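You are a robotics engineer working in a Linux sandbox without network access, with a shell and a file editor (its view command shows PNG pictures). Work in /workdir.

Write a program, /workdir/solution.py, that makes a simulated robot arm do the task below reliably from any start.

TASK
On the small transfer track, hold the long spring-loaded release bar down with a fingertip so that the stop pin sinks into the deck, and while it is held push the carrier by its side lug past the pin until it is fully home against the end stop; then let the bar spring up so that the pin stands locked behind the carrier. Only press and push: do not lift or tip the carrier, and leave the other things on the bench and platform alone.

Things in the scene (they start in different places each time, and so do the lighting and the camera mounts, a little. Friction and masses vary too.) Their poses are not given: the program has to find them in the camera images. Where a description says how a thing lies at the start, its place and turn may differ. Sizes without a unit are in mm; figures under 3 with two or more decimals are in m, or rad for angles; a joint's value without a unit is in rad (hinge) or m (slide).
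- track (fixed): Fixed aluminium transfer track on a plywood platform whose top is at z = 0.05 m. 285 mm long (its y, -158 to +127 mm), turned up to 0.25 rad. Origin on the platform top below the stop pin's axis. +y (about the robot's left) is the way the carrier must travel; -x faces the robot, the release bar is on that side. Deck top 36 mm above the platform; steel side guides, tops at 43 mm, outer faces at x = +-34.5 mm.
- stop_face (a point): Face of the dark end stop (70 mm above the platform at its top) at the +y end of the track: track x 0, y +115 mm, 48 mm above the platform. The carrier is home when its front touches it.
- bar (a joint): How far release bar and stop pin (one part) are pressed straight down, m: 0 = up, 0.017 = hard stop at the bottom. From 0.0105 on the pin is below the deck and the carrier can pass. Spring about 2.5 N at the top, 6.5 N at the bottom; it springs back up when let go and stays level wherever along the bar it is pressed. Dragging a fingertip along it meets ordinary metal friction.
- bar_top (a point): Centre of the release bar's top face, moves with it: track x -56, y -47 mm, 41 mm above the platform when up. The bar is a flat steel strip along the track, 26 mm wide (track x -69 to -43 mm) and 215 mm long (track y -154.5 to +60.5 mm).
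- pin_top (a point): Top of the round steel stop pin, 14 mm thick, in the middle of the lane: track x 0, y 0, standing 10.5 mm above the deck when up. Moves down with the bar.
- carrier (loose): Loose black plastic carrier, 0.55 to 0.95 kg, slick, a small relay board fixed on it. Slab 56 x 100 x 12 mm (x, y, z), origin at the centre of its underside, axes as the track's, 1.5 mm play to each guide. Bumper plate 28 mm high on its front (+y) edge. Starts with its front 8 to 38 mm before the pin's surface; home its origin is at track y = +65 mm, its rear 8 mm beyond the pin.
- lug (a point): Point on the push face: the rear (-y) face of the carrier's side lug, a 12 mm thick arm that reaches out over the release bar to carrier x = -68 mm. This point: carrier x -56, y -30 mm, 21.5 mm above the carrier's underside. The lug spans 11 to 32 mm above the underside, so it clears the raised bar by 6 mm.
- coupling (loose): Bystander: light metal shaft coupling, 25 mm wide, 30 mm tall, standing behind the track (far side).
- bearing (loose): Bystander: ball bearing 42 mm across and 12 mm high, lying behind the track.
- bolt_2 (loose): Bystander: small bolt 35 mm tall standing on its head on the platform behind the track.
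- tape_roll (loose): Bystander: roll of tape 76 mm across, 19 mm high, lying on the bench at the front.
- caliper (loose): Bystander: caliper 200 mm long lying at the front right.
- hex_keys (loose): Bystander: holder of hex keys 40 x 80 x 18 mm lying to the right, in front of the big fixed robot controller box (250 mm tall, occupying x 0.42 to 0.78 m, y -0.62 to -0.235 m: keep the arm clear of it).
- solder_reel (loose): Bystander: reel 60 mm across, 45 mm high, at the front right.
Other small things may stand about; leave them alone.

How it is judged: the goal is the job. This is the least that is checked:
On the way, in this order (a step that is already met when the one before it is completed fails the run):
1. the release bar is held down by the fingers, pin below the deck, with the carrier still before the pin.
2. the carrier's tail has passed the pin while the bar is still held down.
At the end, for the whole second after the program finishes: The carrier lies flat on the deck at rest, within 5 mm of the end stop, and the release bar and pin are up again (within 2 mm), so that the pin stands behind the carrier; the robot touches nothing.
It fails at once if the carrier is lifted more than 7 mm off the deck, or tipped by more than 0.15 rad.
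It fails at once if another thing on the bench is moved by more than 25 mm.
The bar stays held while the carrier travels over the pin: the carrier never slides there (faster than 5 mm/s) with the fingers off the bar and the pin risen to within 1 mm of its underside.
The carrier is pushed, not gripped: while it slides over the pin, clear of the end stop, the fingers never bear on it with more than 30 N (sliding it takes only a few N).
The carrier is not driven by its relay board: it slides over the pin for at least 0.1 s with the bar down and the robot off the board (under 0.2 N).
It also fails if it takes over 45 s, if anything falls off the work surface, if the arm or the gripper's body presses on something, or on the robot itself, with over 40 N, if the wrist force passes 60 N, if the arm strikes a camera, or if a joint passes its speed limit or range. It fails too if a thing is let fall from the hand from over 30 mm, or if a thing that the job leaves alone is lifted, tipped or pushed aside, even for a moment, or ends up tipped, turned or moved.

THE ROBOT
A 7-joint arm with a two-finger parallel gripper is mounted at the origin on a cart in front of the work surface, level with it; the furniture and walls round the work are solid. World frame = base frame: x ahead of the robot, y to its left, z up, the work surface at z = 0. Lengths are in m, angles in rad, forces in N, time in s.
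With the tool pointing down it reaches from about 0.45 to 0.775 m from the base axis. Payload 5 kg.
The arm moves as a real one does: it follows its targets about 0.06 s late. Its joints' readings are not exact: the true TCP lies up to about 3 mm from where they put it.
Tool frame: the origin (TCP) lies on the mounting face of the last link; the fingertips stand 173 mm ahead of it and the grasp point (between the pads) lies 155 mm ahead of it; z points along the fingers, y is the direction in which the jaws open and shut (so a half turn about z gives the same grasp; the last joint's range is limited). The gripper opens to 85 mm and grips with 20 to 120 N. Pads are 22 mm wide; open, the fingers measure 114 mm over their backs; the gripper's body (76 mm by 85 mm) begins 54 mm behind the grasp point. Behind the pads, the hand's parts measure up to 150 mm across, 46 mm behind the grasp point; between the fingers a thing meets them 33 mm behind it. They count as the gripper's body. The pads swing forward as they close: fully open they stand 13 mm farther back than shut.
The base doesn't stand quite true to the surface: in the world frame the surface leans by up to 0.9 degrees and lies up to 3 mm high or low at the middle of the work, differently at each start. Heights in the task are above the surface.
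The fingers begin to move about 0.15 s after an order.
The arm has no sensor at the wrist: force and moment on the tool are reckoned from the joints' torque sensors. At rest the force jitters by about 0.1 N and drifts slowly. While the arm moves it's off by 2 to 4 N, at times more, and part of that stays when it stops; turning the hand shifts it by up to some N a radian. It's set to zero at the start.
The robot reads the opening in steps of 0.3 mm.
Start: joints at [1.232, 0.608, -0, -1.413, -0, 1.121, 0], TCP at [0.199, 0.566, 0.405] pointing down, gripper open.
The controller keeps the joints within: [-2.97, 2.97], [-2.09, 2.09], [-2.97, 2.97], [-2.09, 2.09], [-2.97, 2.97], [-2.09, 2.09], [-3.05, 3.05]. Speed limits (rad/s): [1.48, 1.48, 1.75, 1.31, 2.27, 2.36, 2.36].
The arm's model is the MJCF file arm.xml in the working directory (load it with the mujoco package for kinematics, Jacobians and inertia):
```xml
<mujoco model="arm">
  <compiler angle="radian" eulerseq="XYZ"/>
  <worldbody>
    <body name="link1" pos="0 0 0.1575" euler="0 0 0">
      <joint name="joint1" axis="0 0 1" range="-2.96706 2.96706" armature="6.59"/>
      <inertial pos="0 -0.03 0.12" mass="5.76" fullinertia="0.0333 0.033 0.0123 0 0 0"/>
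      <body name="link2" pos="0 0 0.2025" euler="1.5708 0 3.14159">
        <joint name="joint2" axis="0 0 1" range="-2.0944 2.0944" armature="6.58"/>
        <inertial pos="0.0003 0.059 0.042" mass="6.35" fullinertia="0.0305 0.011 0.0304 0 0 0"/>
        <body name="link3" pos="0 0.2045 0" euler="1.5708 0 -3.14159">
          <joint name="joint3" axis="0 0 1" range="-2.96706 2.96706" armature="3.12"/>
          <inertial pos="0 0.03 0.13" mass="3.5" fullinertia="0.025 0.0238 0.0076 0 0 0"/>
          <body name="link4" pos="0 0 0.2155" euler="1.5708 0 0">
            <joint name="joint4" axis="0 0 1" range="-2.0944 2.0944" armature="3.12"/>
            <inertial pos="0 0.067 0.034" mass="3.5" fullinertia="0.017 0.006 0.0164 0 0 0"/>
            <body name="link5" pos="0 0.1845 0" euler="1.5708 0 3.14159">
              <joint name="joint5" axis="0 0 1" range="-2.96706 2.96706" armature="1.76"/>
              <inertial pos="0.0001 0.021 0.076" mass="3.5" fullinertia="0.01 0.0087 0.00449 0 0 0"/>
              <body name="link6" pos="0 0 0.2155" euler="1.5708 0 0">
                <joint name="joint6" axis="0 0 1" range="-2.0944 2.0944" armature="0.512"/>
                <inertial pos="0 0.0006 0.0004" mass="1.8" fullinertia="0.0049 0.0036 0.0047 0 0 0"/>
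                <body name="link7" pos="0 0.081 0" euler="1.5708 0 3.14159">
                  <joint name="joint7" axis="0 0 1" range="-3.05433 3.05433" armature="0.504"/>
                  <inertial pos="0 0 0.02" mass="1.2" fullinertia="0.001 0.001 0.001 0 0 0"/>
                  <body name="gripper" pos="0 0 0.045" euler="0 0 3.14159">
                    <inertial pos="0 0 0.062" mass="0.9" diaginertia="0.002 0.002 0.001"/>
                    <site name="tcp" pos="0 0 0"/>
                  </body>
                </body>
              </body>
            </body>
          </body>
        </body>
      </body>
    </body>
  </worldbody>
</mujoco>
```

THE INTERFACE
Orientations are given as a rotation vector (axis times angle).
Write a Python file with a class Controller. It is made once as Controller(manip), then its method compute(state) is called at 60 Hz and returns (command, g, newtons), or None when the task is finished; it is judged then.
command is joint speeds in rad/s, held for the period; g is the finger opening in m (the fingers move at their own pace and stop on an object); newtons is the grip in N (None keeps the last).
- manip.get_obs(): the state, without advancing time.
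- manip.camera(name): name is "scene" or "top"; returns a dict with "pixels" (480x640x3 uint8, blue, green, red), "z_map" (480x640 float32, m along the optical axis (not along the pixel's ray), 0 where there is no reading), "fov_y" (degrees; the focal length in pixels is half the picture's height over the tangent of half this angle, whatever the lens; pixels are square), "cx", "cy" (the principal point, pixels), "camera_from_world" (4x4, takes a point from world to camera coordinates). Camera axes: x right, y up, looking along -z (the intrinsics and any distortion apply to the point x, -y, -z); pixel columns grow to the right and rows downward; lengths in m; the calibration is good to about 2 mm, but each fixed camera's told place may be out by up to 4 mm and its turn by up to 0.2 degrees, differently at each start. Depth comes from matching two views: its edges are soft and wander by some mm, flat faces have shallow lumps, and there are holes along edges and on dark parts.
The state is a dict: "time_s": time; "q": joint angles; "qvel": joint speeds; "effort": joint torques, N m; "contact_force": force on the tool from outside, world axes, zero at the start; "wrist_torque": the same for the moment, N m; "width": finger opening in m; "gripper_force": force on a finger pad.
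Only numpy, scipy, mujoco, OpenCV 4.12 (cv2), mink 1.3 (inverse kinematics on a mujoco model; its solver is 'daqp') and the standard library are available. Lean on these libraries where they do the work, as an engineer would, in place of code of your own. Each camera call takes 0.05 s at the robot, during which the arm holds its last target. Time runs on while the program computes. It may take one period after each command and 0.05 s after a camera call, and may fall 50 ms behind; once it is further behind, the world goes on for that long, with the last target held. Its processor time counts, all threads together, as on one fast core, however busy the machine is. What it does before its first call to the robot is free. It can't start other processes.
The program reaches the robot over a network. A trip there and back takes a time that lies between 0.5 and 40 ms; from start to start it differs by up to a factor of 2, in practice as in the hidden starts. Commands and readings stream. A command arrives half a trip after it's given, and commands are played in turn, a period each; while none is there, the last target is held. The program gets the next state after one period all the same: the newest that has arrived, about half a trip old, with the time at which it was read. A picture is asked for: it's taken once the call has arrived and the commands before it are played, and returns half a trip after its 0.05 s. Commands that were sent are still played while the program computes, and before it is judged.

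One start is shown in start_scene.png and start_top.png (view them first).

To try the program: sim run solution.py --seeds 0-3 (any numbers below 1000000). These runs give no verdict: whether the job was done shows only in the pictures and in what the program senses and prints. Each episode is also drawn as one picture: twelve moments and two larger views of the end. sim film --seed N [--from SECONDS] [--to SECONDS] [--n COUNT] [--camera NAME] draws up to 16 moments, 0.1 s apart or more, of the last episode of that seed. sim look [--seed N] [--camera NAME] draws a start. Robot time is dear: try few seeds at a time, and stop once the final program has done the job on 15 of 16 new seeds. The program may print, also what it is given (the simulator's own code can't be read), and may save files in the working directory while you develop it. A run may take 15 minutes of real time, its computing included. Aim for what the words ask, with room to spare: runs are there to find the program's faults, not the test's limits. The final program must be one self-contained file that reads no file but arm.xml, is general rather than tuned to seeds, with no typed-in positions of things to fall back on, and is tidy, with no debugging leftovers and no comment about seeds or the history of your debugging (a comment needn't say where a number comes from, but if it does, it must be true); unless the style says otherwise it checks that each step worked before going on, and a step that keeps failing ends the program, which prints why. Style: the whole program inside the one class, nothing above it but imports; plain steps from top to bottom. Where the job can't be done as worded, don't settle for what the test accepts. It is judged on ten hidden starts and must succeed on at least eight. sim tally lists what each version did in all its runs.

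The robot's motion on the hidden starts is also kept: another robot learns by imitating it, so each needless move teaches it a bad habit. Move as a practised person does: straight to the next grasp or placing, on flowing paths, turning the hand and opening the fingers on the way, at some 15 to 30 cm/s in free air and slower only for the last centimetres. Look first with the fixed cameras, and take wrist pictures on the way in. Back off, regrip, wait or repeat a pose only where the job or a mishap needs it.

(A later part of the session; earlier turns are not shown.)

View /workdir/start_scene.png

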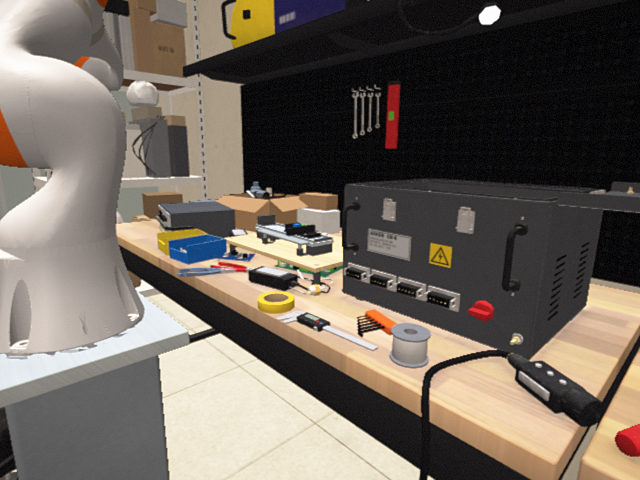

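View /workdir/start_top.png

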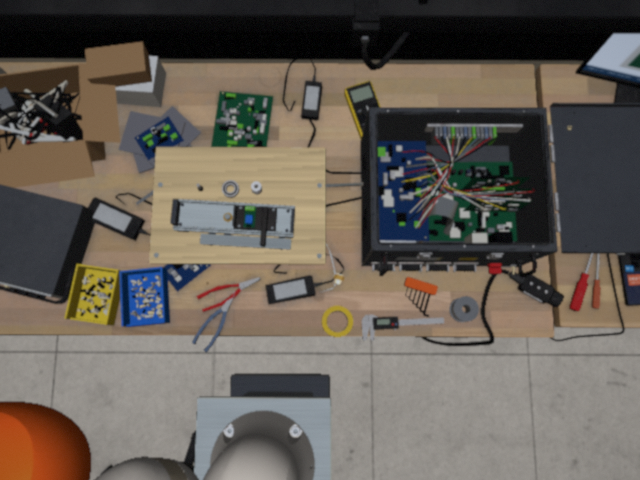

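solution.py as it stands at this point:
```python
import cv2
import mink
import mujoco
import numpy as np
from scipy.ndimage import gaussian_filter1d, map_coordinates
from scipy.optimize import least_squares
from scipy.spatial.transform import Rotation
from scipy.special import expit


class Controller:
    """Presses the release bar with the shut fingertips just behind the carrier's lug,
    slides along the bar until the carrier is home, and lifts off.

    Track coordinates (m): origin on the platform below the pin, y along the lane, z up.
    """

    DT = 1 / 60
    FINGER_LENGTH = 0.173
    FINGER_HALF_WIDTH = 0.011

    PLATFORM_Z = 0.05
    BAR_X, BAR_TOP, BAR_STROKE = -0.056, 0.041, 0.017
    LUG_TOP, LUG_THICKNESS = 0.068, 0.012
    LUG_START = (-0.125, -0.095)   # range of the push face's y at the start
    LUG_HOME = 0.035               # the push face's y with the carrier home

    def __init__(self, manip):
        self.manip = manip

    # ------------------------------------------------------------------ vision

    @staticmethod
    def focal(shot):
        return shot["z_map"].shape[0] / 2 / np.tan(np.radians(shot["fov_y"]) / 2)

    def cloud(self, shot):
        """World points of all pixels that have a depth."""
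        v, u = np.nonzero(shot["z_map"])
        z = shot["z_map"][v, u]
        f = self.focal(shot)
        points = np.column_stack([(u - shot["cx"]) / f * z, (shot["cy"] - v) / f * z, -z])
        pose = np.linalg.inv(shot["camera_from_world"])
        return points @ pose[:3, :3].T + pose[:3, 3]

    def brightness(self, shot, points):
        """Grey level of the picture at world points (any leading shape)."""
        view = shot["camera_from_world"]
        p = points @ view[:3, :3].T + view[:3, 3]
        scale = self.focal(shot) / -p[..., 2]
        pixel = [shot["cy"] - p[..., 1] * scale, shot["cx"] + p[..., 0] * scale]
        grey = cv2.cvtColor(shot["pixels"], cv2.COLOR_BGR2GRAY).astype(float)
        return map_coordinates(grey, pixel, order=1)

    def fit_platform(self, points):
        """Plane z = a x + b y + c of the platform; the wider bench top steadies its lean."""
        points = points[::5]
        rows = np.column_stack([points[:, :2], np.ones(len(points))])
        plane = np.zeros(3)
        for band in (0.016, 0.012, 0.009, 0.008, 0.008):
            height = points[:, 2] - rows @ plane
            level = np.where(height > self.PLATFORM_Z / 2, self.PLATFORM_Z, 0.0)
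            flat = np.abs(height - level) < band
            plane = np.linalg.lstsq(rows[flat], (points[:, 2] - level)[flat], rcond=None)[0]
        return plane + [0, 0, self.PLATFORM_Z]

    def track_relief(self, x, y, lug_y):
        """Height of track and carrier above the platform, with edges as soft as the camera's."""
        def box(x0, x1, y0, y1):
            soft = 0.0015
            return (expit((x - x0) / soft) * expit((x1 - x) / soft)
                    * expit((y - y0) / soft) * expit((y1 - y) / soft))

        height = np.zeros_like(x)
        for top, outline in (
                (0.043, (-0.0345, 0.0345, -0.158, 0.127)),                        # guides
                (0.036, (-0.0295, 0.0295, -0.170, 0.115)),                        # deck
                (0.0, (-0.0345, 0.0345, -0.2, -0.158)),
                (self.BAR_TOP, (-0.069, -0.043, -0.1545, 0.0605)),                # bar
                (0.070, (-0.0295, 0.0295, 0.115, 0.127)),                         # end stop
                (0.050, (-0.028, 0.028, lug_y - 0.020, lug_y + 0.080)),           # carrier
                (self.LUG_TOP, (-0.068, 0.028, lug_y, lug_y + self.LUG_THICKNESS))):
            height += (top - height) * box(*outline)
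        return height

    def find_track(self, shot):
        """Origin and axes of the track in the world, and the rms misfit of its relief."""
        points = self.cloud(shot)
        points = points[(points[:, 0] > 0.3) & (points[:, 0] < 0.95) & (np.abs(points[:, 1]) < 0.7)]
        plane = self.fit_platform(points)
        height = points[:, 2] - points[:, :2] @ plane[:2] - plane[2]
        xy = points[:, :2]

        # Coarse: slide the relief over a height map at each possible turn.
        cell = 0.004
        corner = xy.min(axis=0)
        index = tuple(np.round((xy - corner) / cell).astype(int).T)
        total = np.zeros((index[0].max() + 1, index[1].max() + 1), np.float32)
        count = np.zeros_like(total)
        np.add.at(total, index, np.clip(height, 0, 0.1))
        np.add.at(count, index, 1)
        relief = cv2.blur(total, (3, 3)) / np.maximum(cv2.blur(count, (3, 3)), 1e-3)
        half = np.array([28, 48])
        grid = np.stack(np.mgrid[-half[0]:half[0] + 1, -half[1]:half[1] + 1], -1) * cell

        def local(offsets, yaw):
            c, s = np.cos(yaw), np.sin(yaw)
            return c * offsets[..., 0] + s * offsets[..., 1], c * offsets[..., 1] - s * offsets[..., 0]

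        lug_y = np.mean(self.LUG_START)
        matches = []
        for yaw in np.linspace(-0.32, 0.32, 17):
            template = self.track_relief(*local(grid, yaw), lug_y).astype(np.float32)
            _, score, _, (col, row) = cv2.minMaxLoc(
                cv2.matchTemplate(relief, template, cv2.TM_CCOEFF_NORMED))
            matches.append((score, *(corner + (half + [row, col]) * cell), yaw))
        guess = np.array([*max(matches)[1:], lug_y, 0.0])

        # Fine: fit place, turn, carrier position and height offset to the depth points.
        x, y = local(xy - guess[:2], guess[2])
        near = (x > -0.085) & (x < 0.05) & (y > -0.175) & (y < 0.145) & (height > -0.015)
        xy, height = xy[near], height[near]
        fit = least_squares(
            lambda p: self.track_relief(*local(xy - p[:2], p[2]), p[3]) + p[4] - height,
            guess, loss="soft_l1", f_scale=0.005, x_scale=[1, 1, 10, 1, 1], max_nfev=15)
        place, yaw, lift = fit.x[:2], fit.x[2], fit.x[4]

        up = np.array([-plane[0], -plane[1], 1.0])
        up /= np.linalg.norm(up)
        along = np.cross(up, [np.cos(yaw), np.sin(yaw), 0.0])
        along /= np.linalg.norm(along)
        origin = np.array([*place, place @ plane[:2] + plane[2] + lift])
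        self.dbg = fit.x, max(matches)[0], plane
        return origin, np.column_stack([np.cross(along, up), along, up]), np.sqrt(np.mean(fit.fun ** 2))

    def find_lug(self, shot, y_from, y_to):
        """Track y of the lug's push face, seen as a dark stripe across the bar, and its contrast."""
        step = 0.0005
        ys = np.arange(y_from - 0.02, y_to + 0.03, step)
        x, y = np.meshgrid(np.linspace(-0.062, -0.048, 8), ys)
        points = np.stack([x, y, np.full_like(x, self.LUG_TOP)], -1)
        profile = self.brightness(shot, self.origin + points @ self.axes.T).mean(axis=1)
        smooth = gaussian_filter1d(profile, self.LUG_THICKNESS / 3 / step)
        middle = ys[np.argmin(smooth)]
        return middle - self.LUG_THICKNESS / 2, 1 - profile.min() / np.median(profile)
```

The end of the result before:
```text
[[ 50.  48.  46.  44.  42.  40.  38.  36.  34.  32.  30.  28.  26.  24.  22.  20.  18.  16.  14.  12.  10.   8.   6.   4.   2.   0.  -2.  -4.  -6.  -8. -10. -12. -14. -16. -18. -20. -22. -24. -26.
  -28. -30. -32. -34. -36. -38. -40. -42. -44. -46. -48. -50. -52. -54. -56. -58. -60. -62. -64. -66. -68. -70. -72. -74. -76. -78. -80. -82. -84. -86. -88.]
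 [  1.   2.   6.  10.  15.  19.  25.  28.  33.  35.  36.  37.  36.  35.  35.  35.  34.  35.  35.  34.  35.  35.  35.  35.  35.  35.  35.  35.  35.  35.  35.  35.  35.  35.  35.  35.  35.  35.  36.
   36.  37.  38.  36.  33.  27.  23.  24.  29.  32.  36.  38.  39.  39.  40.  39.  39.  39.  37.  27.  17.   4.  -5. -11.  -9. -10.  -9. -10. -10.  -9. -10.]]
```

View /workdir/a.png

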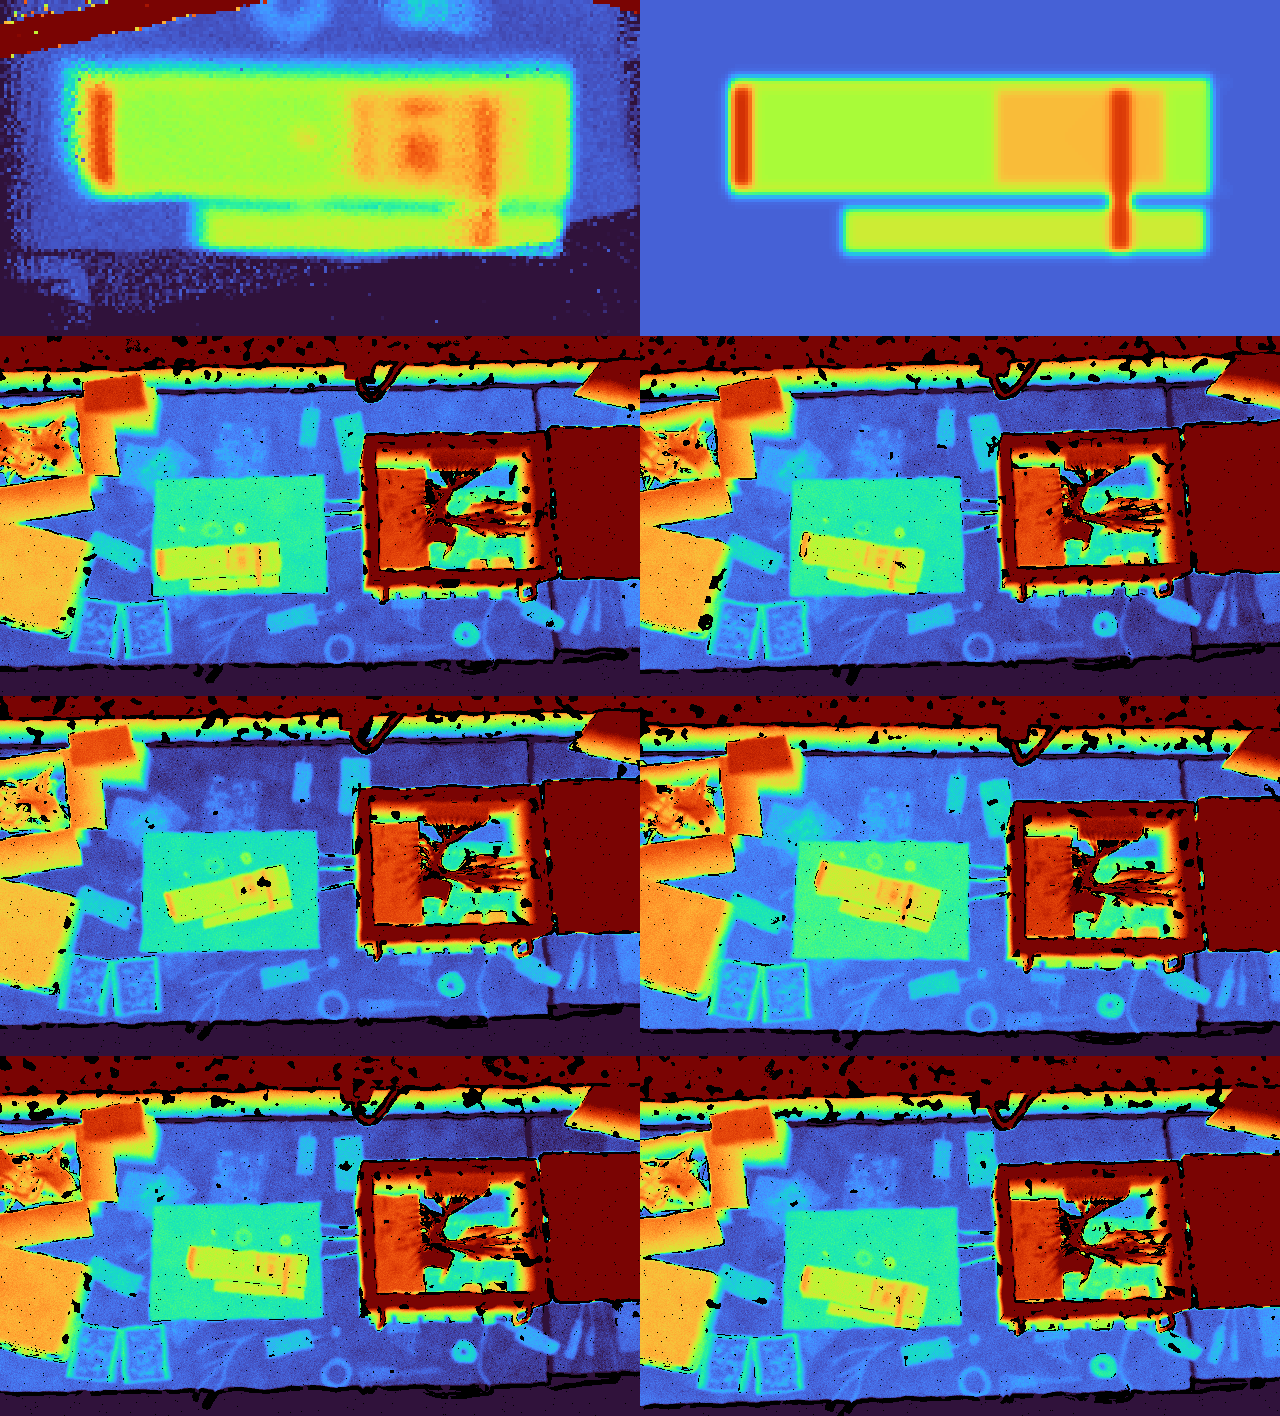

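```bash
cd /workdir; cat > t3.py <<'E'
import numpy as np,pickle,glob,cv2,time,mujoco
from solution import Controller
np.set_printoptions(precision=3,suppress=True,linewidth=200)
c=Controller(None)
for f in sorted(glob.glob('data/g*.pkl'))[:3]:
    d=pickle.load(open(f,'rb'))
    for s in (d['top'][0],d['scene'][0]):
        P=c.cloud(s);k=(P[:,0]>.5)&(P[:,0]<.9)&(np.abs(P[:,1]-.1)<.25)&(P[:,2]>.3)
        Q=P[k];print(np.percentile(Q[:,0],[.2,2,50]),np.percentile(Q[Q[:,0]<.74,2],[1,10,50,90]))
    P=c.cloud(d['top'][0]);r=np.hypot(P[:,0],P[:,1]);a=np.arctan2(P[:,1],P[:,0])
    print([round(np.percentile(P[(r>.42)&(r<.68)&(np.abs(a-b)<.05),2],99),3) for b in np.arange(-.2,.95,.1)])
m=mujoco.MjModel.from_xml_path('arm.xml');D=mujoco.MjData(m);D.qpos[:]=d['st']['q'];mujoco.mj_forward(m,D);print(D.site_xpos,D.site_xmat.reshape(3,3))
E
python t3.py
```

```text
[0.703 0.704 0.707] [0.63  0.665 0.694 0.698]
[0.701 0.702 0.74 ] [0.65  0.652 0.669 0.693]
[np.float64(0.058), np.float64(0.094), np.float64(0.119), np.float64(0.117), np.float64(0.108), np.float64(0.095), np.float64(0.121), np.float64(0.066), np.float64(0.047), np.float64(0.116), np.float64(0.117), np.float64(0.117)]
[0.715 0.716 0.72 ] [0.636 0.665 0.693 0.699]
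[0.704 0.706 0.74 ] [0.65  0.654 0.668 0.69 ]
[np.float64(0.055), np.float64(0.092), np.float64(0.118), np.float64(0.119), np.float64(0.105), np.float64(0.095), np.float64(0.123), np.float64(0.058), np.float64(0.049), np.float64(0.113), np.float64(0.12), np.float64(0.123)]
[0.719 0.72  0.722] [0.628 0.656 0.674 0.689]
[0.72  0.723 0.743] [0.648 0.65  0.663 0.684]
[np.float64(0.055), np.float64(0.11), np.float64(0.117), np.float64(0.104), np.float64(0.092), np.float64(0.118), np.float64(0.102), np.float64(0.054), np.float64(0.048), np.float64(0.107), np.float64(0.117), np.float64(0.119)]
[[0.199 0.566 0.405]] [[ 0.332  0.943 -0.   ]
 [ 0.943 -0.332 -0.   ]
 [-0.    -0.    -1.   ]]
```

```bash
cd /workdir; python - <<'E'
s=open('solution.py').read()
head,vision=s.split("    def __init__(self, manip):\n        self.manip = manip\n")
vision=vision.replace("points = points[(points[:, 0] > 0.3) & (points[:, 0] < 0.95) & (np.abs(points[:, 1]) < 0.7)]",
"points = points[np.all((points > [0.3, -0.7, -0.04]) & (points < [0.95, 0.7, 0.16]), axis=1)]")
open('vision.txt','w').write(vision)
mid='''    def __init__(self, manip):
        self.manip = manip
        self.model = mujoco.MjModel.from_xml_path("arm.xml")
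        self.target = mink.Configuration(self.model)
        self.measured = mink.Configuration(self.model)
        self.hand = mink.FrameTask("tcp", "site", position_cost=1.0, orientation_cost=0.5)
        self.posture = mink.PostureTask(self.model, cost=[0, 0, 0.02, 0, 0, 0, 0])
        self.posture.set_target(np.zeros(7))
        speeds = 0.7 * np.array([1.48, 1.48, 1.75, 1.31, 2.27, 2.36, 2.36])
        self.limits = [mink.ConfigurationLimit(self.model),
                       mink.VelocityLimit(self.model, {f"joint{i + 1}": v for i, v in enumerate(speeds)})]
        self.steps = self.job()
        self.log=[];self.ph=0

    def compute(self, state):
        self.state = state
        r = next(self.steps, None)
        if r is None:
            import pickle,time
            pickle.dump((np.array(self.log),self.shots,self.origin,self.axes),open('data/l%.0f_%.0f.pkl'%tuple(self.origin[:2]*1000),'wb'))
        else:
            self.log.append([state['time_s'],self.ph,*self.tip(),*((self.fingertip(self.target)-self.origin)@self.axes),*self.force(),state['width'],state['gripper_force'],*(state['wrist_torque']@self.axes)])
        return r

    def fingertip(self, conf):
        return conf.get_transform_frame_to_world("tcp", "site").apply(np.array([0, 0, self.FINGER_LENGTH]))

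    def tip(self):
        self.measured.update(self.state["q"])
        return (self.fingertip(self.measured) - self.origin) @ self.axes

    def force(self):
        return self.state["contact_force"] @ self.axes

    def command(self, tip, turn):
        tcp = tip - self.FINGER_LENGTH * turn[:, 2]
        self.hand.set_target(mink.SE3.from_rotation_and_translation(mink.SO3.from_matrix(turn), tcp))
        speeds = mink.solve_ik(self.target, [self.hand, self.posture], self.DT, "daqp", damping=1e-6, limits=self.limits)
        self.target.integrate_inplace(speeds, self.DT)
        return speeds, 0.0, 40.0

    def move(self, v):
        self.goal = self.goal + np.asarray(v) * self.DT
        return self.command(self.origin + self.axes @ self.goal, self.turn)

    def approach(self, end_speed):
        start = self.fingertip(self.target)
        start_turn = Rotation.from_matrix(self.target.get_transform_frame_to_world("tcp", "site").rotation().as_matrix())
        swing = (Rotation.from_matrix(self.turn) * start_turn.inv()).as_rotvec()
        end = self.origin + self.axes @ self.goal
        up = self.axes[:, 2]
        knots = np.array([start, end + 0.14 * up, end + 0.09 * up, end])
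        polar = np.column_stack([np.hypot(knots[:, 0], knots[:, 1]), np.arctan2(knots[:, 1], knots[:, 0]), knots[:, 2]])
        u = np.linspace(0, 1, 600)
        r, a, z = BPoly(polar[:, None], [0, 1])(u).T
        path = np.column_stack([r * np.cos(a), r * np.sin(a), z])
        run = np.r_[0, np.cumsum(np.linalg.norm(np.diff(path, axis=0), axis=1))]
        s = t = 0.0
        while s < run[-1]:
            t += self.DT
            speed = min(0.29 * np.sin(np.pi / 2 * min(t / 0.7, 1)) ** 2, np.sqrt(end_speed ** 2 + 2 * 0.3 * (run[-1] - s)))
            s += speed * self.DT
            share = np.interp(s, run, u)
            turn = Rotation.from_rotvec(swing * (1 - (1 - share) ** 3)) * start_turn
            yield self.command(np.array([np.interp(s, run, c) for c in path.T]), turn.as_matrix())

    def job(self):
        shot = self.manip.camera("top"); self.shots=[shot]
        self.origin, self.axes, misfit = self.find_track(shot)
        lug_y, contrast = self.find_lug(shot, *self.LUG_START)
        print(self.origin, misfit, lug_y, contrast)
        self.target.update(self.state["q"])
        self.turn = self.axes @ np.array([[0, 1, 0], [1, 0, 0], [0, 0, -1.]])
        self.goal = np.array([-0.058, lug_y - 0.025, self.BAR_TOP + 0.015])
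        yield from self.approach(0.02)
        self.ph=1
        f=[]
        while self.goal[2] > 0.012:
            f.append(self.force()[2])
            if len(f)>20 and f[-1]-np.mean(f[10:20])>12: break
            yield self.move([0,0,-0.02 if self.goal[2]>0.036 else -0.008])
        self.ph=2
        for i in range(20): yield self.move([0,0,0])
        z=self.tip()[2]+0.0025
        while self.goal[2]<z: yield self.move([0,0,0.01])
        for i in range(20): yield self.move([0,0,0])
        self.ph=3
        f0=self.force()[1]
        while self.goal[1] < 0.04 and self.force()[1]-f0>-22:
            yield self.move([0,0.06 if self.goal[1]<0.005 else 0.01,0])
        self.ph=4
        for i in range(20): yield self.move([0,0,0])
        for i in range(20): yield self.move([0,-0.018,0])
        self.ph=5
        for i in range(40): yield self.move([0,0,0.04])
        for i in range(40): yield self.move([0,0,0.1])
        for i in range(10): yield self.move([0,0,0])
        self.shots+=[self.manip.camera("top"),self.manip.camera("scene")]
'''
open('exp.py','w').write(head.replace("from scipy.ndimage","from scipy.interpolate import BPoly\nfrom scipy.ndimage")+mid+vision)
E
cat > plot.py <<'E'
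import numpy as np,pickle,sys,cv2
def panel(t,ys,name,ph):
    im=np.full((200,800,3),255,np.uint8);lo,hi=min(y.min() for y in ys),max(y.max() for y in ys)+1e-6
    X=(40+(t-t[0])/(t[-1]-t[0])*750)
    for v in np.linspace(lo,hi,5):
        Y=int(190-(v-lo)/(hi-lo)*175);cv2.line(im,(40,Y),(800,Y),(220,220,220));cv2.putText(im,'%.1f'%v,(0,Y),0,.35,(0,0,0))
    for i in np.nonzero(np.diff(ph))[0]: cv2.line(im,(int(X[i]),0),(int(X[i]),200),(180,180,180));cv2.putText(im,'%.1f'%t[i],(int(X[i]),198),0,.35,(0,0,0))
    for y,c in zip(ys,[(0,0,255),(0,160,0),(255,0,0)]): cv2.polylines(im,[np.c_[X,190-(y-lo)/(hi-lo)*175].astype(np.int32)],False,c)
    cv2.putText(im,name,(50,12),0,.45,(0,0,0));return im
cols=[]
for f in sys.argv[1:]:
    L=pickle.load(open(f,'rb'))[0];L=L[max(0,np.argmax(L[:,1]>0)-20):];t=L[:,0];ph=L[:,1]
    cols.append(np.vstack([panel(t,[np.minimum(L[:,4],.06)*1e3,np.minimum(L[:,7],.06)*1e3],'z meas/cmd '+f,ph),panel(t,[L[:,3]*1e3,L[:,6]*1e3],'y',ph),panel(t,[L[:,2]*1e3,L[:,5]*1e3],'x',ph),panel(t,list(L[:,8:11].T),'F xyz=rgb',ph)]))
if len(cols)>2:
    if len(cols)%2: cols.append(cols[0]*0)
    im=np.vstack([np.hstack(cols[i:i+2]) for i in range(0,len(cols),2)])
else: im=np.hstack(cols)
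cv2.imwrite('a.png',im)
E
sim run exp.py --seeds 0-1; python plot.py data/l*.pkl; ls pics
```

View /workdir/a.png

```text
seed 0: ran (11.2 s, 0.15 s of it while the program computed)
  peaks (forces smoothed over 0.04 s; joint_speed as a share of its limit): {'wrist_N': 41.12, 'joint_speed': 0.35}
  printed:
    [0.63219013 0.08705983 0.05929227] 0.008778804525837089 -0.09949999999999995 0.8009991903737336
seed 1: ran (14.77 s, 0.12 s of it while the program computed)
  peaks (forces smoothed over 0.04 s; joint_speed as a share of its limit): {'wrist_N': 23.65, 'joint_speed': 0.33}
  printed:
    [0.59164486 0.08640921 0.04954331] 0.0088680206191725 -0.11149999999999996 0.782744695148045
seed 0 drawn, picture: /workdir/pics/film_8_0.png
seed 1 drawn, picture: /workdir/pics/film_8_1.png
2 run
film_8_0.png
film_8_1.png
```

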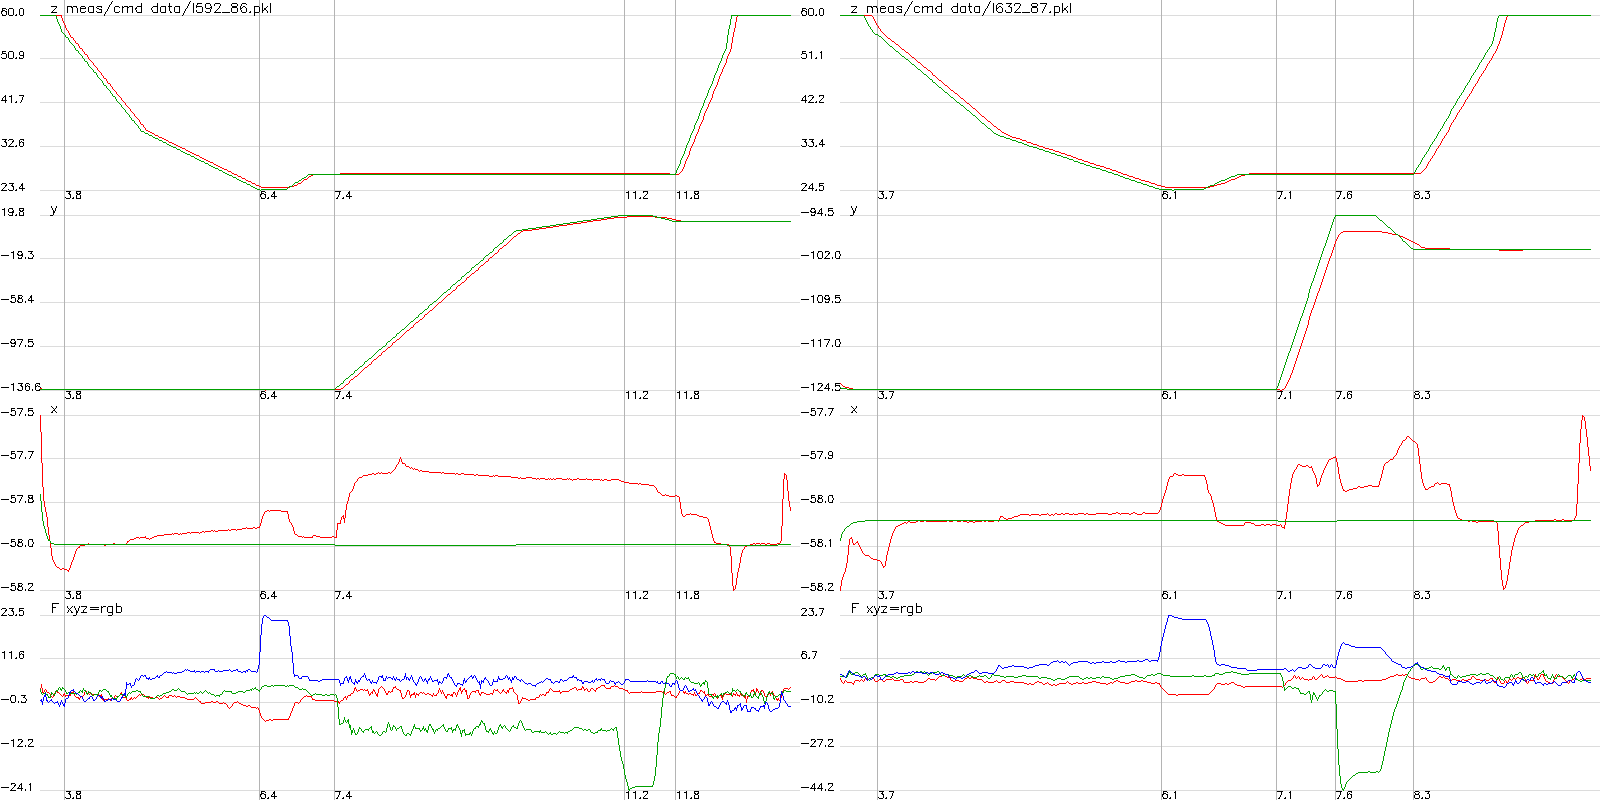

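View /workdir/pics/film_8_0.png

```bash
cd /workdir; sim film --seed 0 --from 5 --to 7.8 --n 4 --camera x; python - <<'E'
import pickle,numpy as np,glob
np.set_printoptions(precision=2,suppress=True,linewidth=200,threshold=100000)
for f in sorted(glob.glob('data/l*')):
    L=pickle.load(open(f,'rb'))[0];L[:,2:8]*=1000;L[:,11]*=1000
    print(f);print(L[(L[:,0]>3.7)&(L[:,0]<8)][::4])
E
```

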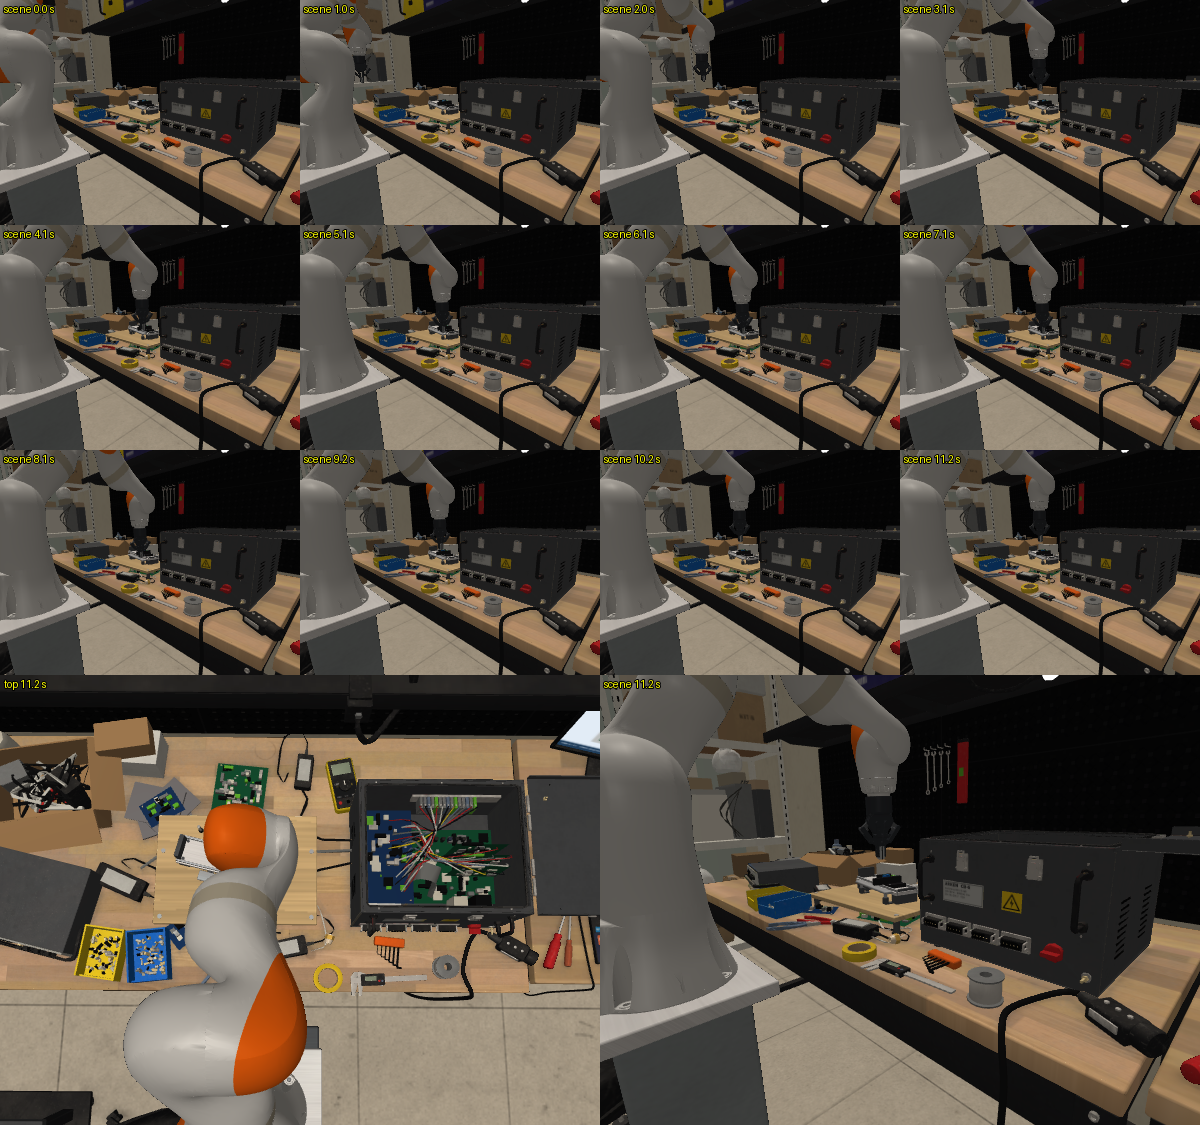

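```text
data/l592_86.pkl
[[   3.71    0.    -58.07 -136.46   65.71  -58.   -136.5    60.66    2.74    2.59   -0.39    0.      0.      0.06   -0.09   -0.15]
 [   3.77    0.    -58.09 -136.48   60.95  -58.   -136.5    57.42    1.87    3.53   -0.93    0.      0.      0.05   -0.05   -0.06]
 [   3.84    1.    -58.09 -136.47   57.6   -58.   -136.5    55.67    1.47    2.98    0.25    0.      0.      0.14   -0.06   -0.06]
 [   3.91    1.    -58.08 -136.47   55.68  -58.   -136.5    54.33    1.59    2.22    2.56    0.      0.      0.29   -0.12   -0.08]
 [   3.98    1.    -58.03 -136.49   54.39  -58.   -136.5    53.      1.44    2.06    2.36    0.      0.      0.23   -0.11   -0.06]
 [   4.04    1.    -58.   -136.5    53.09  -58.   -136.5    51.67    1.31    2.94    1.3     0.      0.      0.17   -0.05   -0.04]
 [   4.11    1.    -58.   -136.5    51.77  -58.   -136.5    50.33    2.88    3.1     0.04    0.      0.      0.08   -0.06   -0.14]
 [   4.17    1.    -58.   -136.5    50.44  -58.   -136.5    49.      2.09    2.52    1.31    0.      0.      0.15   -0.09   -0.1 ]
 [   4.24    1.    -58.   -136.5    49.1   -58.   -136.5    47.67    1.99    1.97    0.82    0.      0.      0.1    -0.06   -0.11]
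 [   4.31    1.    -58.   -136.5    47.77  -58.   -136.5    46.33    1.93    2.65    0.96    0.      0.      0.13   -0.07   -0.08]
 [   4.38    1.    -58.   -136.5    46.44  -58.   -136.5    45.      0.44    2.96    0.35    0.      0.      0.1    -0.04    0.02]
 [   4.44    1.    -58.   -136.5    45.1   -58.   -136.5    43.67    0.96    1.53    0.41    0.      0.      0.06   -0.04   -0.04]
 [   4.51    1.    -58.   -136.5    43.77  -58.   -136.5    42.33    1.41    0.48    0.31    0.      0.      0.03   -0.06   -0.11]
 [   4.58    1.    -58.   -136.5    42.44  -58.   -136.5    41.      2.4     1.79    0.97    0.      0.      0.12   -0.07   -0.15]
 [   4.64    1.    -58.   -136.5    41.11  -58.   -136.5    39.67    0.89    1.09    5.12    0.      1.47    0.18    0.     -0.07]
 [   4.71    1.    -57.98 -136.51   39.84  -58.   -136.5    38.33    1.04    2.48    3.93    0.      1.58    0.15    0.09   -0.09]
 [   4.78    1.    -57.97 -136.52   38.52  -58.   -136.5    37.      1.14    3.06    6.16    0.      1.73    0.3     0.06   -0.09]
 [   4.84    1.    -57.97 -136.52   37.2   -58.   -136.5    35.67    1.85    2.16    7.01    0.      1.89    0.34    0.06   -0.15]
 [   4.91    1.    -57.98 -136.52   35.94  -58.   -136.5    35.13    0.97    1.38    6.24    0.      2.02    0.25    0.03   -0.11]
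 [   4.97    1.    -57.97 -136.52   35.26  -58.   -136.5    34.6     1.04    0.95    6.14    0.      2.1     0.18    0.07   -0.13]
 [   5.04    1.    -57.97 -136.52   34.74  -58.   -136.5    34.07    1.14    1.71    6.97    0.      2.16    0.28    0.09   -0.15]
 [   5.11    1.    -57.96 -136.52   34.22  -58.   -136.5    33.53    1.      1.98    7.36    0.      2.23    0.32    0.1    -0.1 ]
 [   5.17    1.    -57.96 -136.52   33.7   -58.   -136.5    33.      1.13    2.52    7.84    0.      2.29    0.36    0.11   -0.12]
 [   5.24    1.    -57.96 -136.52   33.17  -58.   -136.5    32.47    1.36    3.21    7.76    0.      2.35    0.36    0.1    -0.15]
 [   5.31    1.    -57.96 -136.52   32.64  -58.   -136.5    31.93    1.39    3.33    7.87    0.      2.42    0.34    0.1    -0.14]
 [   5.38    1.    -57.96 -136.53   32.11  -58.   -136.5    31.4     1.06    2.85    8.18    0.      2.48    0.35    0.11   -0.11]
 [   5.44    1.    -57.96 -136.53   31.58  -58.   -136.5    30.87    0.43    1.97    8.7     0.      2.54    0.37    0.13   -0.08]
 [   5.51    1.    -57.96 -136.53   31.05  -58.   -136.5    30.33    0.46    2.19    8.13    0.      2.61    0.33    0.13   -0.09]
 [   5.58    1.    -57.96 -136.53   30.52  -58.   -136.5    29.8     0.63    2.06    8.27    0.      2.67    0.33    0.12   -0.11]
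 [   5.64    1.    -57.95 -136.53   29.99  -58.   -136.5    29.27   -0.52    2.31    8.07    0.      2.73    0.32    0.18    0.  ]
 [   5.71    1.    -57.95 -136.53   29.46  -58.   -136.5    28.73   -0.28    2.22    8.02    0.      2.8     0.3     0.2    -0.03]
 [   5.78    1.    -57.95 -136.53   28.93  -58.   -136.5    28.2    -0.13    1.93    8.67    0.      2.86    0.32    0.16   -0.05]
 [   5.84    1.    -57.95 -136.53   28.4   -58.   -136.5    27.67   -0.21    1.74    8.46    0.      2.92    0.3     0.19   -0.04]
 [   5.91    1.    -57.95 -136.53   27.87  -58.   -136.5    27.13   -0.3     2.63    8.33    0.      2.99    0.29    0.2    -0.03]
 [   5.97    1.    -57.95 -136.53   27.34  -58.   -136.5    26.6    -1.57    2.78    8.43    0.      3.05    0.31    0.23    0.07]
 [   6.04    1.    -57.94 -136.53   26.81  -58.   -136.5    26.07   -0.58    2.25    8.54    0.      3.11    0.26    0.22   -0.01]
 [   6.11    1.    -57.95 -136.54   26.28  -58.   -136.5    25.53   -0.37    2.65    8.05    0.      3.18    0.25    0.25   -0.04]
 [   6.17    1.    -57.94 -136.54   25.75  -58.   -136.5    25.     -1.07    2.58    8.22    0.      3.24    0.24    0.24    0.03]
 [   6.24    1.    -57.94 -136.54   25.22  -58.   -136.5    24.47   -1.2     2.98    8.61    0.      3.3     0.29    0.24    0.04]
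 [   6.31    1.    -57.94 -136.53   24.69  -58.   -136.5    23.93   -1.67    3.34    8.05    0.      3.37    0.22    0.31    0.08]
 [   6.38    1.    -57.94 -136.54   24.16  -58.   -136.5    23.4    -2.38    2.84   10.54    0.      4.96    0.14    0.37    0.09]
 [   6.44    2.    -57.89 -136.58   23.9   -58.   -136.5    23.4    -5.1     4.3    23.46    0.     11.03    0.43    1.04    0.09]
 [   6.51    2.    -57.88 -136.59   23.92  -58.   -136.5    23.4    -5.01    4.16   22.48    0.     10.5     0.46    1.08    0.09]
 [   6.58    2.    -57.87 -136.59   23.93  -58.   -136.5    23.4    -4.95    4.32   22.06    0.     10.28    0.45    1.09    0.07]
 [   6.64    2.    -57.88 -136.58   23.93  -58.   -136.5    23.4    -4.87    4.27   21.97    0.     10.24    0.45    1.07    0.06]
 [   6.71    2.    -57.88 -136.58   23.93  -58.   -136.5    23.4    -4.93    4.34   22.01    0.     10.24    0.45    1.06    0.05]
 [   6.78    2.    -57.91 -136.57   23.99  -58.   -136.5    24.07   -4.34    4.37   19.62    0.      9.1     0.47    0.98    0.05]
 [   6.84    2.    -57.96 -136.53   24.31  -58.   -136.5    24.73   -0.9     4.03    6.85    0.      3.18    0.21    0.36    0.01]
 [   6.91    2.    -57.97 -136.52   24.86  -58.   -136.5    25.4    -0.22    3.4     6.37    0.      3.12    0.14    0.32   -0.04]
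 [   6.97    2.    -57.97 -136.53   25.51  -58.   -136.5    26.07    1.34    3.36    6.74    0.      3.04    0.2     0.24   -0.17]
 [   7.04    2.    -57.97 -136.52   26.17  -58.   -136.5    26.57    1.49    2.27    5.63    0.      2.96    0.1     0.27   -0.21]
 [   7.11    2.    -57.97 -136.52   26.68  -58.   -136.5    26.57    0.26    2.06    5.71    0.      2.92    0.1     0.36   -0.14]
 [   7.17    2.    -57.97 -136.52   26.74  -58.   -136.5    26.57    0.26    1.83    5.66    0.      2.96    0.08    0.31   -0.11]
 [   7.24    2.    -57.97 -136.52   26.73  -58.   -136.5    26.57    0.21    1.81    5.9     0.      3.11    0.07    0.35   -0.13]
 [   7.31    2.    -57.97 -136.52   26.73  -58.   -136.5    26.57    0.17    1.85    6.05    0.      3.11    0.09    0.32   -0.11]
 [   7.38    3.    -57.97 -136.52   26.73  -58.   -135.5    26.57    0.14    1.81    5.98    0.      3.11    0.09    0.32   -0.11]
 [   7.44    3.    -57.92 -135.84   26.75  -58.   -131.5    26.57   -0.02   -6.23    4.48    0.      2.9    -1.51    0.13   -0.  ]
 [   7.51    3.    -57.89 -132.5    26.78  -58.   -127.5    26.57    1.25   -5.41    6.5    -0.      2.9    -1.29    0.     -0.09]
 [   7.58    3.    -57.81 -128.47   26.82  -58.   -123.5    26.57    1.59   -6.59    6.79   -0.      2.89   -1.4    -0.02   -0.15]
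 [   7.64    3.    -57.77 -124.52   26.84  -58.   -119.5    26.57    3.86   -8.97    6.07   -0.      2.89   -1.63   -0.11   -0.35]
 [   7.71    3.    -57.75 -120.5    26.84  -58.   -115.5    26.57    3.19   -7.33    6.32   -0.      2.89   -1.57   -0.14   -0.25]
 [   7.78    3.    -57.75 -116.5    26.84  -58.   -111.5    26.57    2.92   -7.57    6.93   -0.      2.89   -1.52   -0.13   -0.22]
 [   7.84    3.    -57.74 -112.5    26.84  -58.   -107.5    26.57    2.38   -6.86    4.97   -0.      2.88   -1.68   -0.1    -0.17]
 [   7.91    3.    -57.74 -108.5    26.84  -58.   -103.5    26.57    1.58   -8.05    4.99   -0.      2.88   -1.69   -0.09   -0.13]
 [   7.97    3.    -57.74 -104.49   26.84  -58.    -99.5    26.57    4.01   -8.91    6.53   -0.      2.88   -1.58   -0.16   -0.33]]
data/l632_87.pkl
[[   3.71    1.    -58.1  -124.51   57.25  -58.   -124.5    55.67   -1.15    0.41    0.06    0.      0.      0.07    0.23    0.  ]
 [   3.77    1.    -58.09 -124.51   55.63  -58.   -124.5    54.33   -1.25   -0.22    0.31    0.      0.     -0.03    0.25    0.03]
 [   3.84    1.    -58.02 -124.5    54.4   -58.   -124.5    53.     -1.5    -0.55    0.88    0.      0.     -0.08    0.3     0.06]
 [   3.91    1.    -58.01 -124.49   53.09  -58.   -124.5    51.67   -1.26    0.04    0.98    0.      0.     -0.      0.29    0.  ]
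 [   3.98    1.    -58.   -124.49   51.76  -58.   -124.5    50.33   -2.01    0.27    0.91    0.      0.      0.03    0.39    0.02]
 [   4.04    1.    -58.   -124.5    50.44  -58.   -124.5    49.     -2.34    1.36    1.29    0.      0.      0.24    0.47   -0.02]
 [   4.11    1.    -58.   -124.5    49.1   -58.   -124.5    47.67   -1.6     0.94    1.29    0.      0.      0.15    0.36   -0.03]
 [   4.17    1.    -58.   -124.5    47.77  -58.   -124.5    46.33   -1.45    1.4     0.94    0.      0.      0.24    0.29   -0.07]
 [   4.24    1.    -58.   -124.5    46.43  -58.   -124.5    45.     -0.28    0.36    1.39    0.      0.      0.07    0.11   -0.02]
 [   4.31    1.    -58.   -124.5    45.1   -58.   -124.5    43.67   -0.24    0.34   -0.55    0.      0.      0.05    0.02   -0.01]
 [   4.38    1.    -58.   -124.5    43.77  -58.   -124.5    42.33   -1.74   -0.16   -0.42    0.      0.     -0.06    0.28    0.  ]
 [   4.44    1.    -58.   -124.5    42.43  -58.   -124.5    41.     -1.1    -0.06   -0.27    0.      0.     -0.03    0.19   -0.  ]
 [   4.51    1.    -58.   -124.5    41.1   -58.   -124.5    39.67   -0.99   -0.55    1.45    0.      0.     -0.08    0.26    0.03]
 [   4.58    1.    -58.   -124.5    39.77  -58.   -124.5    38.33   -1.17    0.02    0.86    0.      0.      0.01    0.26    0.01]
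 [   4.64    1.    -58.   -124.5    38.43  -58.   -124.5    37.     -2.27   -0.72    0.84    0.      0.     -0.14    0.43    0.08]
 [   4.71    1.    -58.   -124.5    37.1   -58.   -124.5    35.67   -1.56    0.42    2.03    0.      0.      0.1     0.37    0.  ]
 [   4.78    1.    -58.   -124.51   35.89  -58.   -124.5    35.13   -1.76   -0.53    3.36    0.      1.5    -0.1     0.37    0.02]
 [   4.84    1.    -57.99 -124.5    35.22  -58.   -124.5    34.6    -2.23   -0.18    4.01    0.      1.58   -0.06    0.46    0.02]
 [   4.91    1.    -57.99 -124.5    34.7   -58.   -124.5    34.07   -2.53   -0.21    3.7     0.      1.65   -0.07    0.52    0.02]
 [   4.97    1.    -57.99 -124.5    34.18  -58.   -124.5    33.53   -3.13   -0.16    3.15    0.      1.71   -0.08    0.58    0.03]
 [   5.04    1.    -57.99 -124.5    33.65  -58.   -124.5    33.     -2.48   -0.24    4.29    0.      1.77   -0.04    0.48    0.02]
 [   5.11    1.    -57.98 -124.5    33.12  -58.   -124.5    32.47   -3.05   -0.5     4.41    0.      1.84   -0.1     0.61    0.04]
 [   5.17    1.    -57.99 -124.5    32.59  -58.   -124.5    31.93   -3.46   -1.16    5.3     0.      1.9    -0.19    0.71    0.08]
 [   5.24    1.    -57.98 -124.5    32.06  -58.   -124.5    31.4    -3.     -0.77    5.24    0.      1.96   -0.15    0.62    0.05]
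 [   5.31    1.    -57.98 -124.5    31.53  -58.   -124.5    30.87   -2.23   -0.54    4.88    0.      2.03   -0.13    0.47    0.03]
 [   5.38    1.    -57.99 -124.5    31.    -58.   -124.5    30.33   -3.03    0.03    5.43    0.      2.09   -0.04    0.63    0.02]
 [   5.44    1.    -57.98 -124.5    30.47  -58.   -124.5    29.8    -2.5    -1.22    5.75    0.      2.15   -0.24    0.53    0.07]
 [   5.51    1.    -57.99 -124.5    29.94  -58.   -124.5    29.27   -2.38   -0.7     5.      0.      2.22   -0.16    0.51    0.03]
 [   5.58    1.    -57.98 -124.5    29.41  -58.   -124.5    28.73   -2.31   -0.48    5.32    0.      2.28   -0.12    0.5     0.02]
 [   5.64    1.    -57.98 -124.5    28.88  -58.   -124.5    28.2    -3.06   -0.39    5.32    0.      2.34   -0.11    0.62    0.02]
 [   5.71    1.    -57.98 -124.5    28.35  -58.   -124.5    27.67   -1.97   -1.05    5.28    0.      2.41   -0.23    0.45    0.06]
 [   5.78    1.    -57.98 -124.5    27.82  -58.   -124.5    27.13   -2.61   -0.28    5.69    0.      2.47   -0.08    0.57    0.01]
 [   5.84    1.    -57.98 -124.5    27.29  -58.   -124.5    26.6    -2.36    0.38    5.76    0.      2.54    0.05    0.51   -0.02]
 [   5.91    1.    -57.98 -124.5    26.75  -58.   -124.5    26.07   -2.23   -0.13    6.11    0.      2.6    -0.06    0.5     0.02]
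 [   5.97    1.    -57.98 -124.5    26.23  -58.   -124.5    25.53   -2.09   -0.45    6.46    0.      2.66   -0.11    0.48    0.03]
 [   6.04    1.    -57.98 -124.49   25.69  -58.   -124.5    25.     -2.72    0.22    6.13    0.      2.73    0.01    0.58   -0.  ]
 [   6.11    1.    -57.96 -124.49   25.19  -58.   -124.5    24.47   -4.27    0.69   12.67   -0.      6.45    0.08    0.77   -0.04]
 [   6.17    2.    -57.9  -124.49   24.95  -58.   -124.5    24.47   -7.06    0.07   23.41   -0.     11.83   -0.06    1.31   -0.07]
 [   6.24    2.    -57.89 -124.49   24.96  -58.   -124.5    24.47   -7.33   -0.08   22.6    -0.     11.41   -0.1     1.34   -0.04]
 [   6.31    2.    -57.89 -124.49   24.97  -58.   -124.5    24.47   -7.21   -0.01   22.05   -0.     11.17   -0.08    1.33   -0.05]
 [   6.38    2.    -57.89 -124.49   24.97  -58.   -124.5    24.47   -7.08    0.06   21.96   -0.     11.12   -0.08    1.32   -0.05]
 [   6.44    2.    -57.89 -124.49   24.97  -58.   -124.5    24.47   -7.15    0.03   21.98   -0.     11.12   -0.06    1.32   -0.05]
 [   6.51    2.    -57.93 -124.5    25.03  -58.   -124.5    25.13   -6.94   -0.05   19.88   -0.     10.14   -0.06    1.29   -0.05]
 [   6.58    2.    -57.99 -124.51   25.39  -58.   -124.5    25.8    -3.62    0.89    5.69   -0.      3.14    0.08    0.71   -0.06]
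 [   6.64    2.    -58.01 -124.51   25.88  -58.   -124.5    26.47   -3.08    0.9     4.33    0.      2.47    0.11    0.6    -0.04]
 [   6.71    2.    -58.01 -124.51   26.52  -58.   -124.5    27.13   -2.59    1.72    3.47    0.      2.4     0.21    0.46   -0.06]
 [   6.78    2.    -58.01 -124.52   27.18  -58.   -124.5    27.63   -3.6     1.02    2.93    0.      2.32    0.1     0.63   -0.04]
 [   6.84    2.    -58.   -124.52   27.69  -58.   -124.5    27.63   -4.17    0.67    2.24    0.      2.28    0.02    0.69   -0.02]
 [   6.91    2.    -58.01 -124.52   27.74  -58.   -124.5    27.63   -4.07    1.07    2.31    0.      2.31    0.09    0.68   -0.03]
 [   6.97    2.    -58.01 -124.53   27.74  -58.   -124.5    27.63   -4.11    1.04    2.7     0.      2.47    0.09    0.68   -0.03]
 [   7.04    2.    -58.01 -124.52   27.73  -58.   -124.5    27.63   -4.09    1.      2.62    0.      2.47    0.06    0.67   -0.05]
 [   7.11    3.    -58.01 -124.52   27.73  -58.   -123.5    27.63   -4.17    1.      2.57    0.      2.47    0.09    0.68   -0.02]
 [   7.17    3.    -57.99 -123.8    27.73  -58.   -119.5    27.63   -2.35   -4.91    2.76   -0.      2.32   -0.86    0.34   -0.03]
 [   7.24    3.    -57.88 -120.27   27.75  -58.   -115.5    27.63    0.12   -4.23    1.77   -0.      2.27   -0.97   -0.14   -0.  ]
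 [   7.31    3.    -57.87 -116.15   27.76  -58.   -111.5    27.63   -0.52   -6.8     2.92   -0.      2.28   -1.4     0.04    0.14]
 [   7.38    3.    -57.87 -112.11   27.76  -58.   -107.5    27.63   -1.23   -5.8     4.37   -0.      2.32   -1.24    0.23    0.1 ]
 [   7.44    3.    -57.92 -108.21   27.74  -58.   -103.5    27.63   -0.9    -9.29    3.04   -0.      3.47   -1.89    0.06    0.11]
 [   7.51    3.    -57.87 -104.22   27.74  -58.    -99.5    27.63   -0.25   -5.02    4.03   -0.      2.91   -1.15    0.02   -0.03]
 [   7.58    3.    -57.85 -100.2    27.75  -58.    -95.5    27.63   -0.51   -5.99    3.36    0.      2.93   -1.31    0.03    0.03]
 [   7.64    4.    -57.91  -97.54   27.74  -58.    -94.5    27.63   -1.32  -43.11   12.36   -0.     22.45   -8.64    0.13   -0.08]
 [   7.71    4.    -57.92  -97.35   27.73  -58.    -94.5    27.63   -2.07  -39.89   11.86   -0.     20.23   -7.85    0.33   -0.09]
 [   7.78    4.    -57.92  -97.32   27.73  -58.    -94.5    27.63   -1.9   -37.61   11.12   -0.     19.16   -7.37    0.29   -0.09]
 [   7.84    4.    -57.92  -97.31   27.73  -58.    -94.5    27.63   -1.82  -37.25   11.03   -0.     18.92   -7.31    0.28   -0.09]
 [   7.91    4.    -57.92  -97.31   27.73  -58.    -94.5    27.63   -1.74  -37.21   10.99   -0.     18.83   -7.3     0.25   -0.08]
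 [   7.97    4.    -57.9   -97.37   27.73  -58.    -95.4    27.63   -1.64  -36.59   10.93   -0.     18.64   -7.21    0.24   -0.09]]
refused: cameras: scene, top
```

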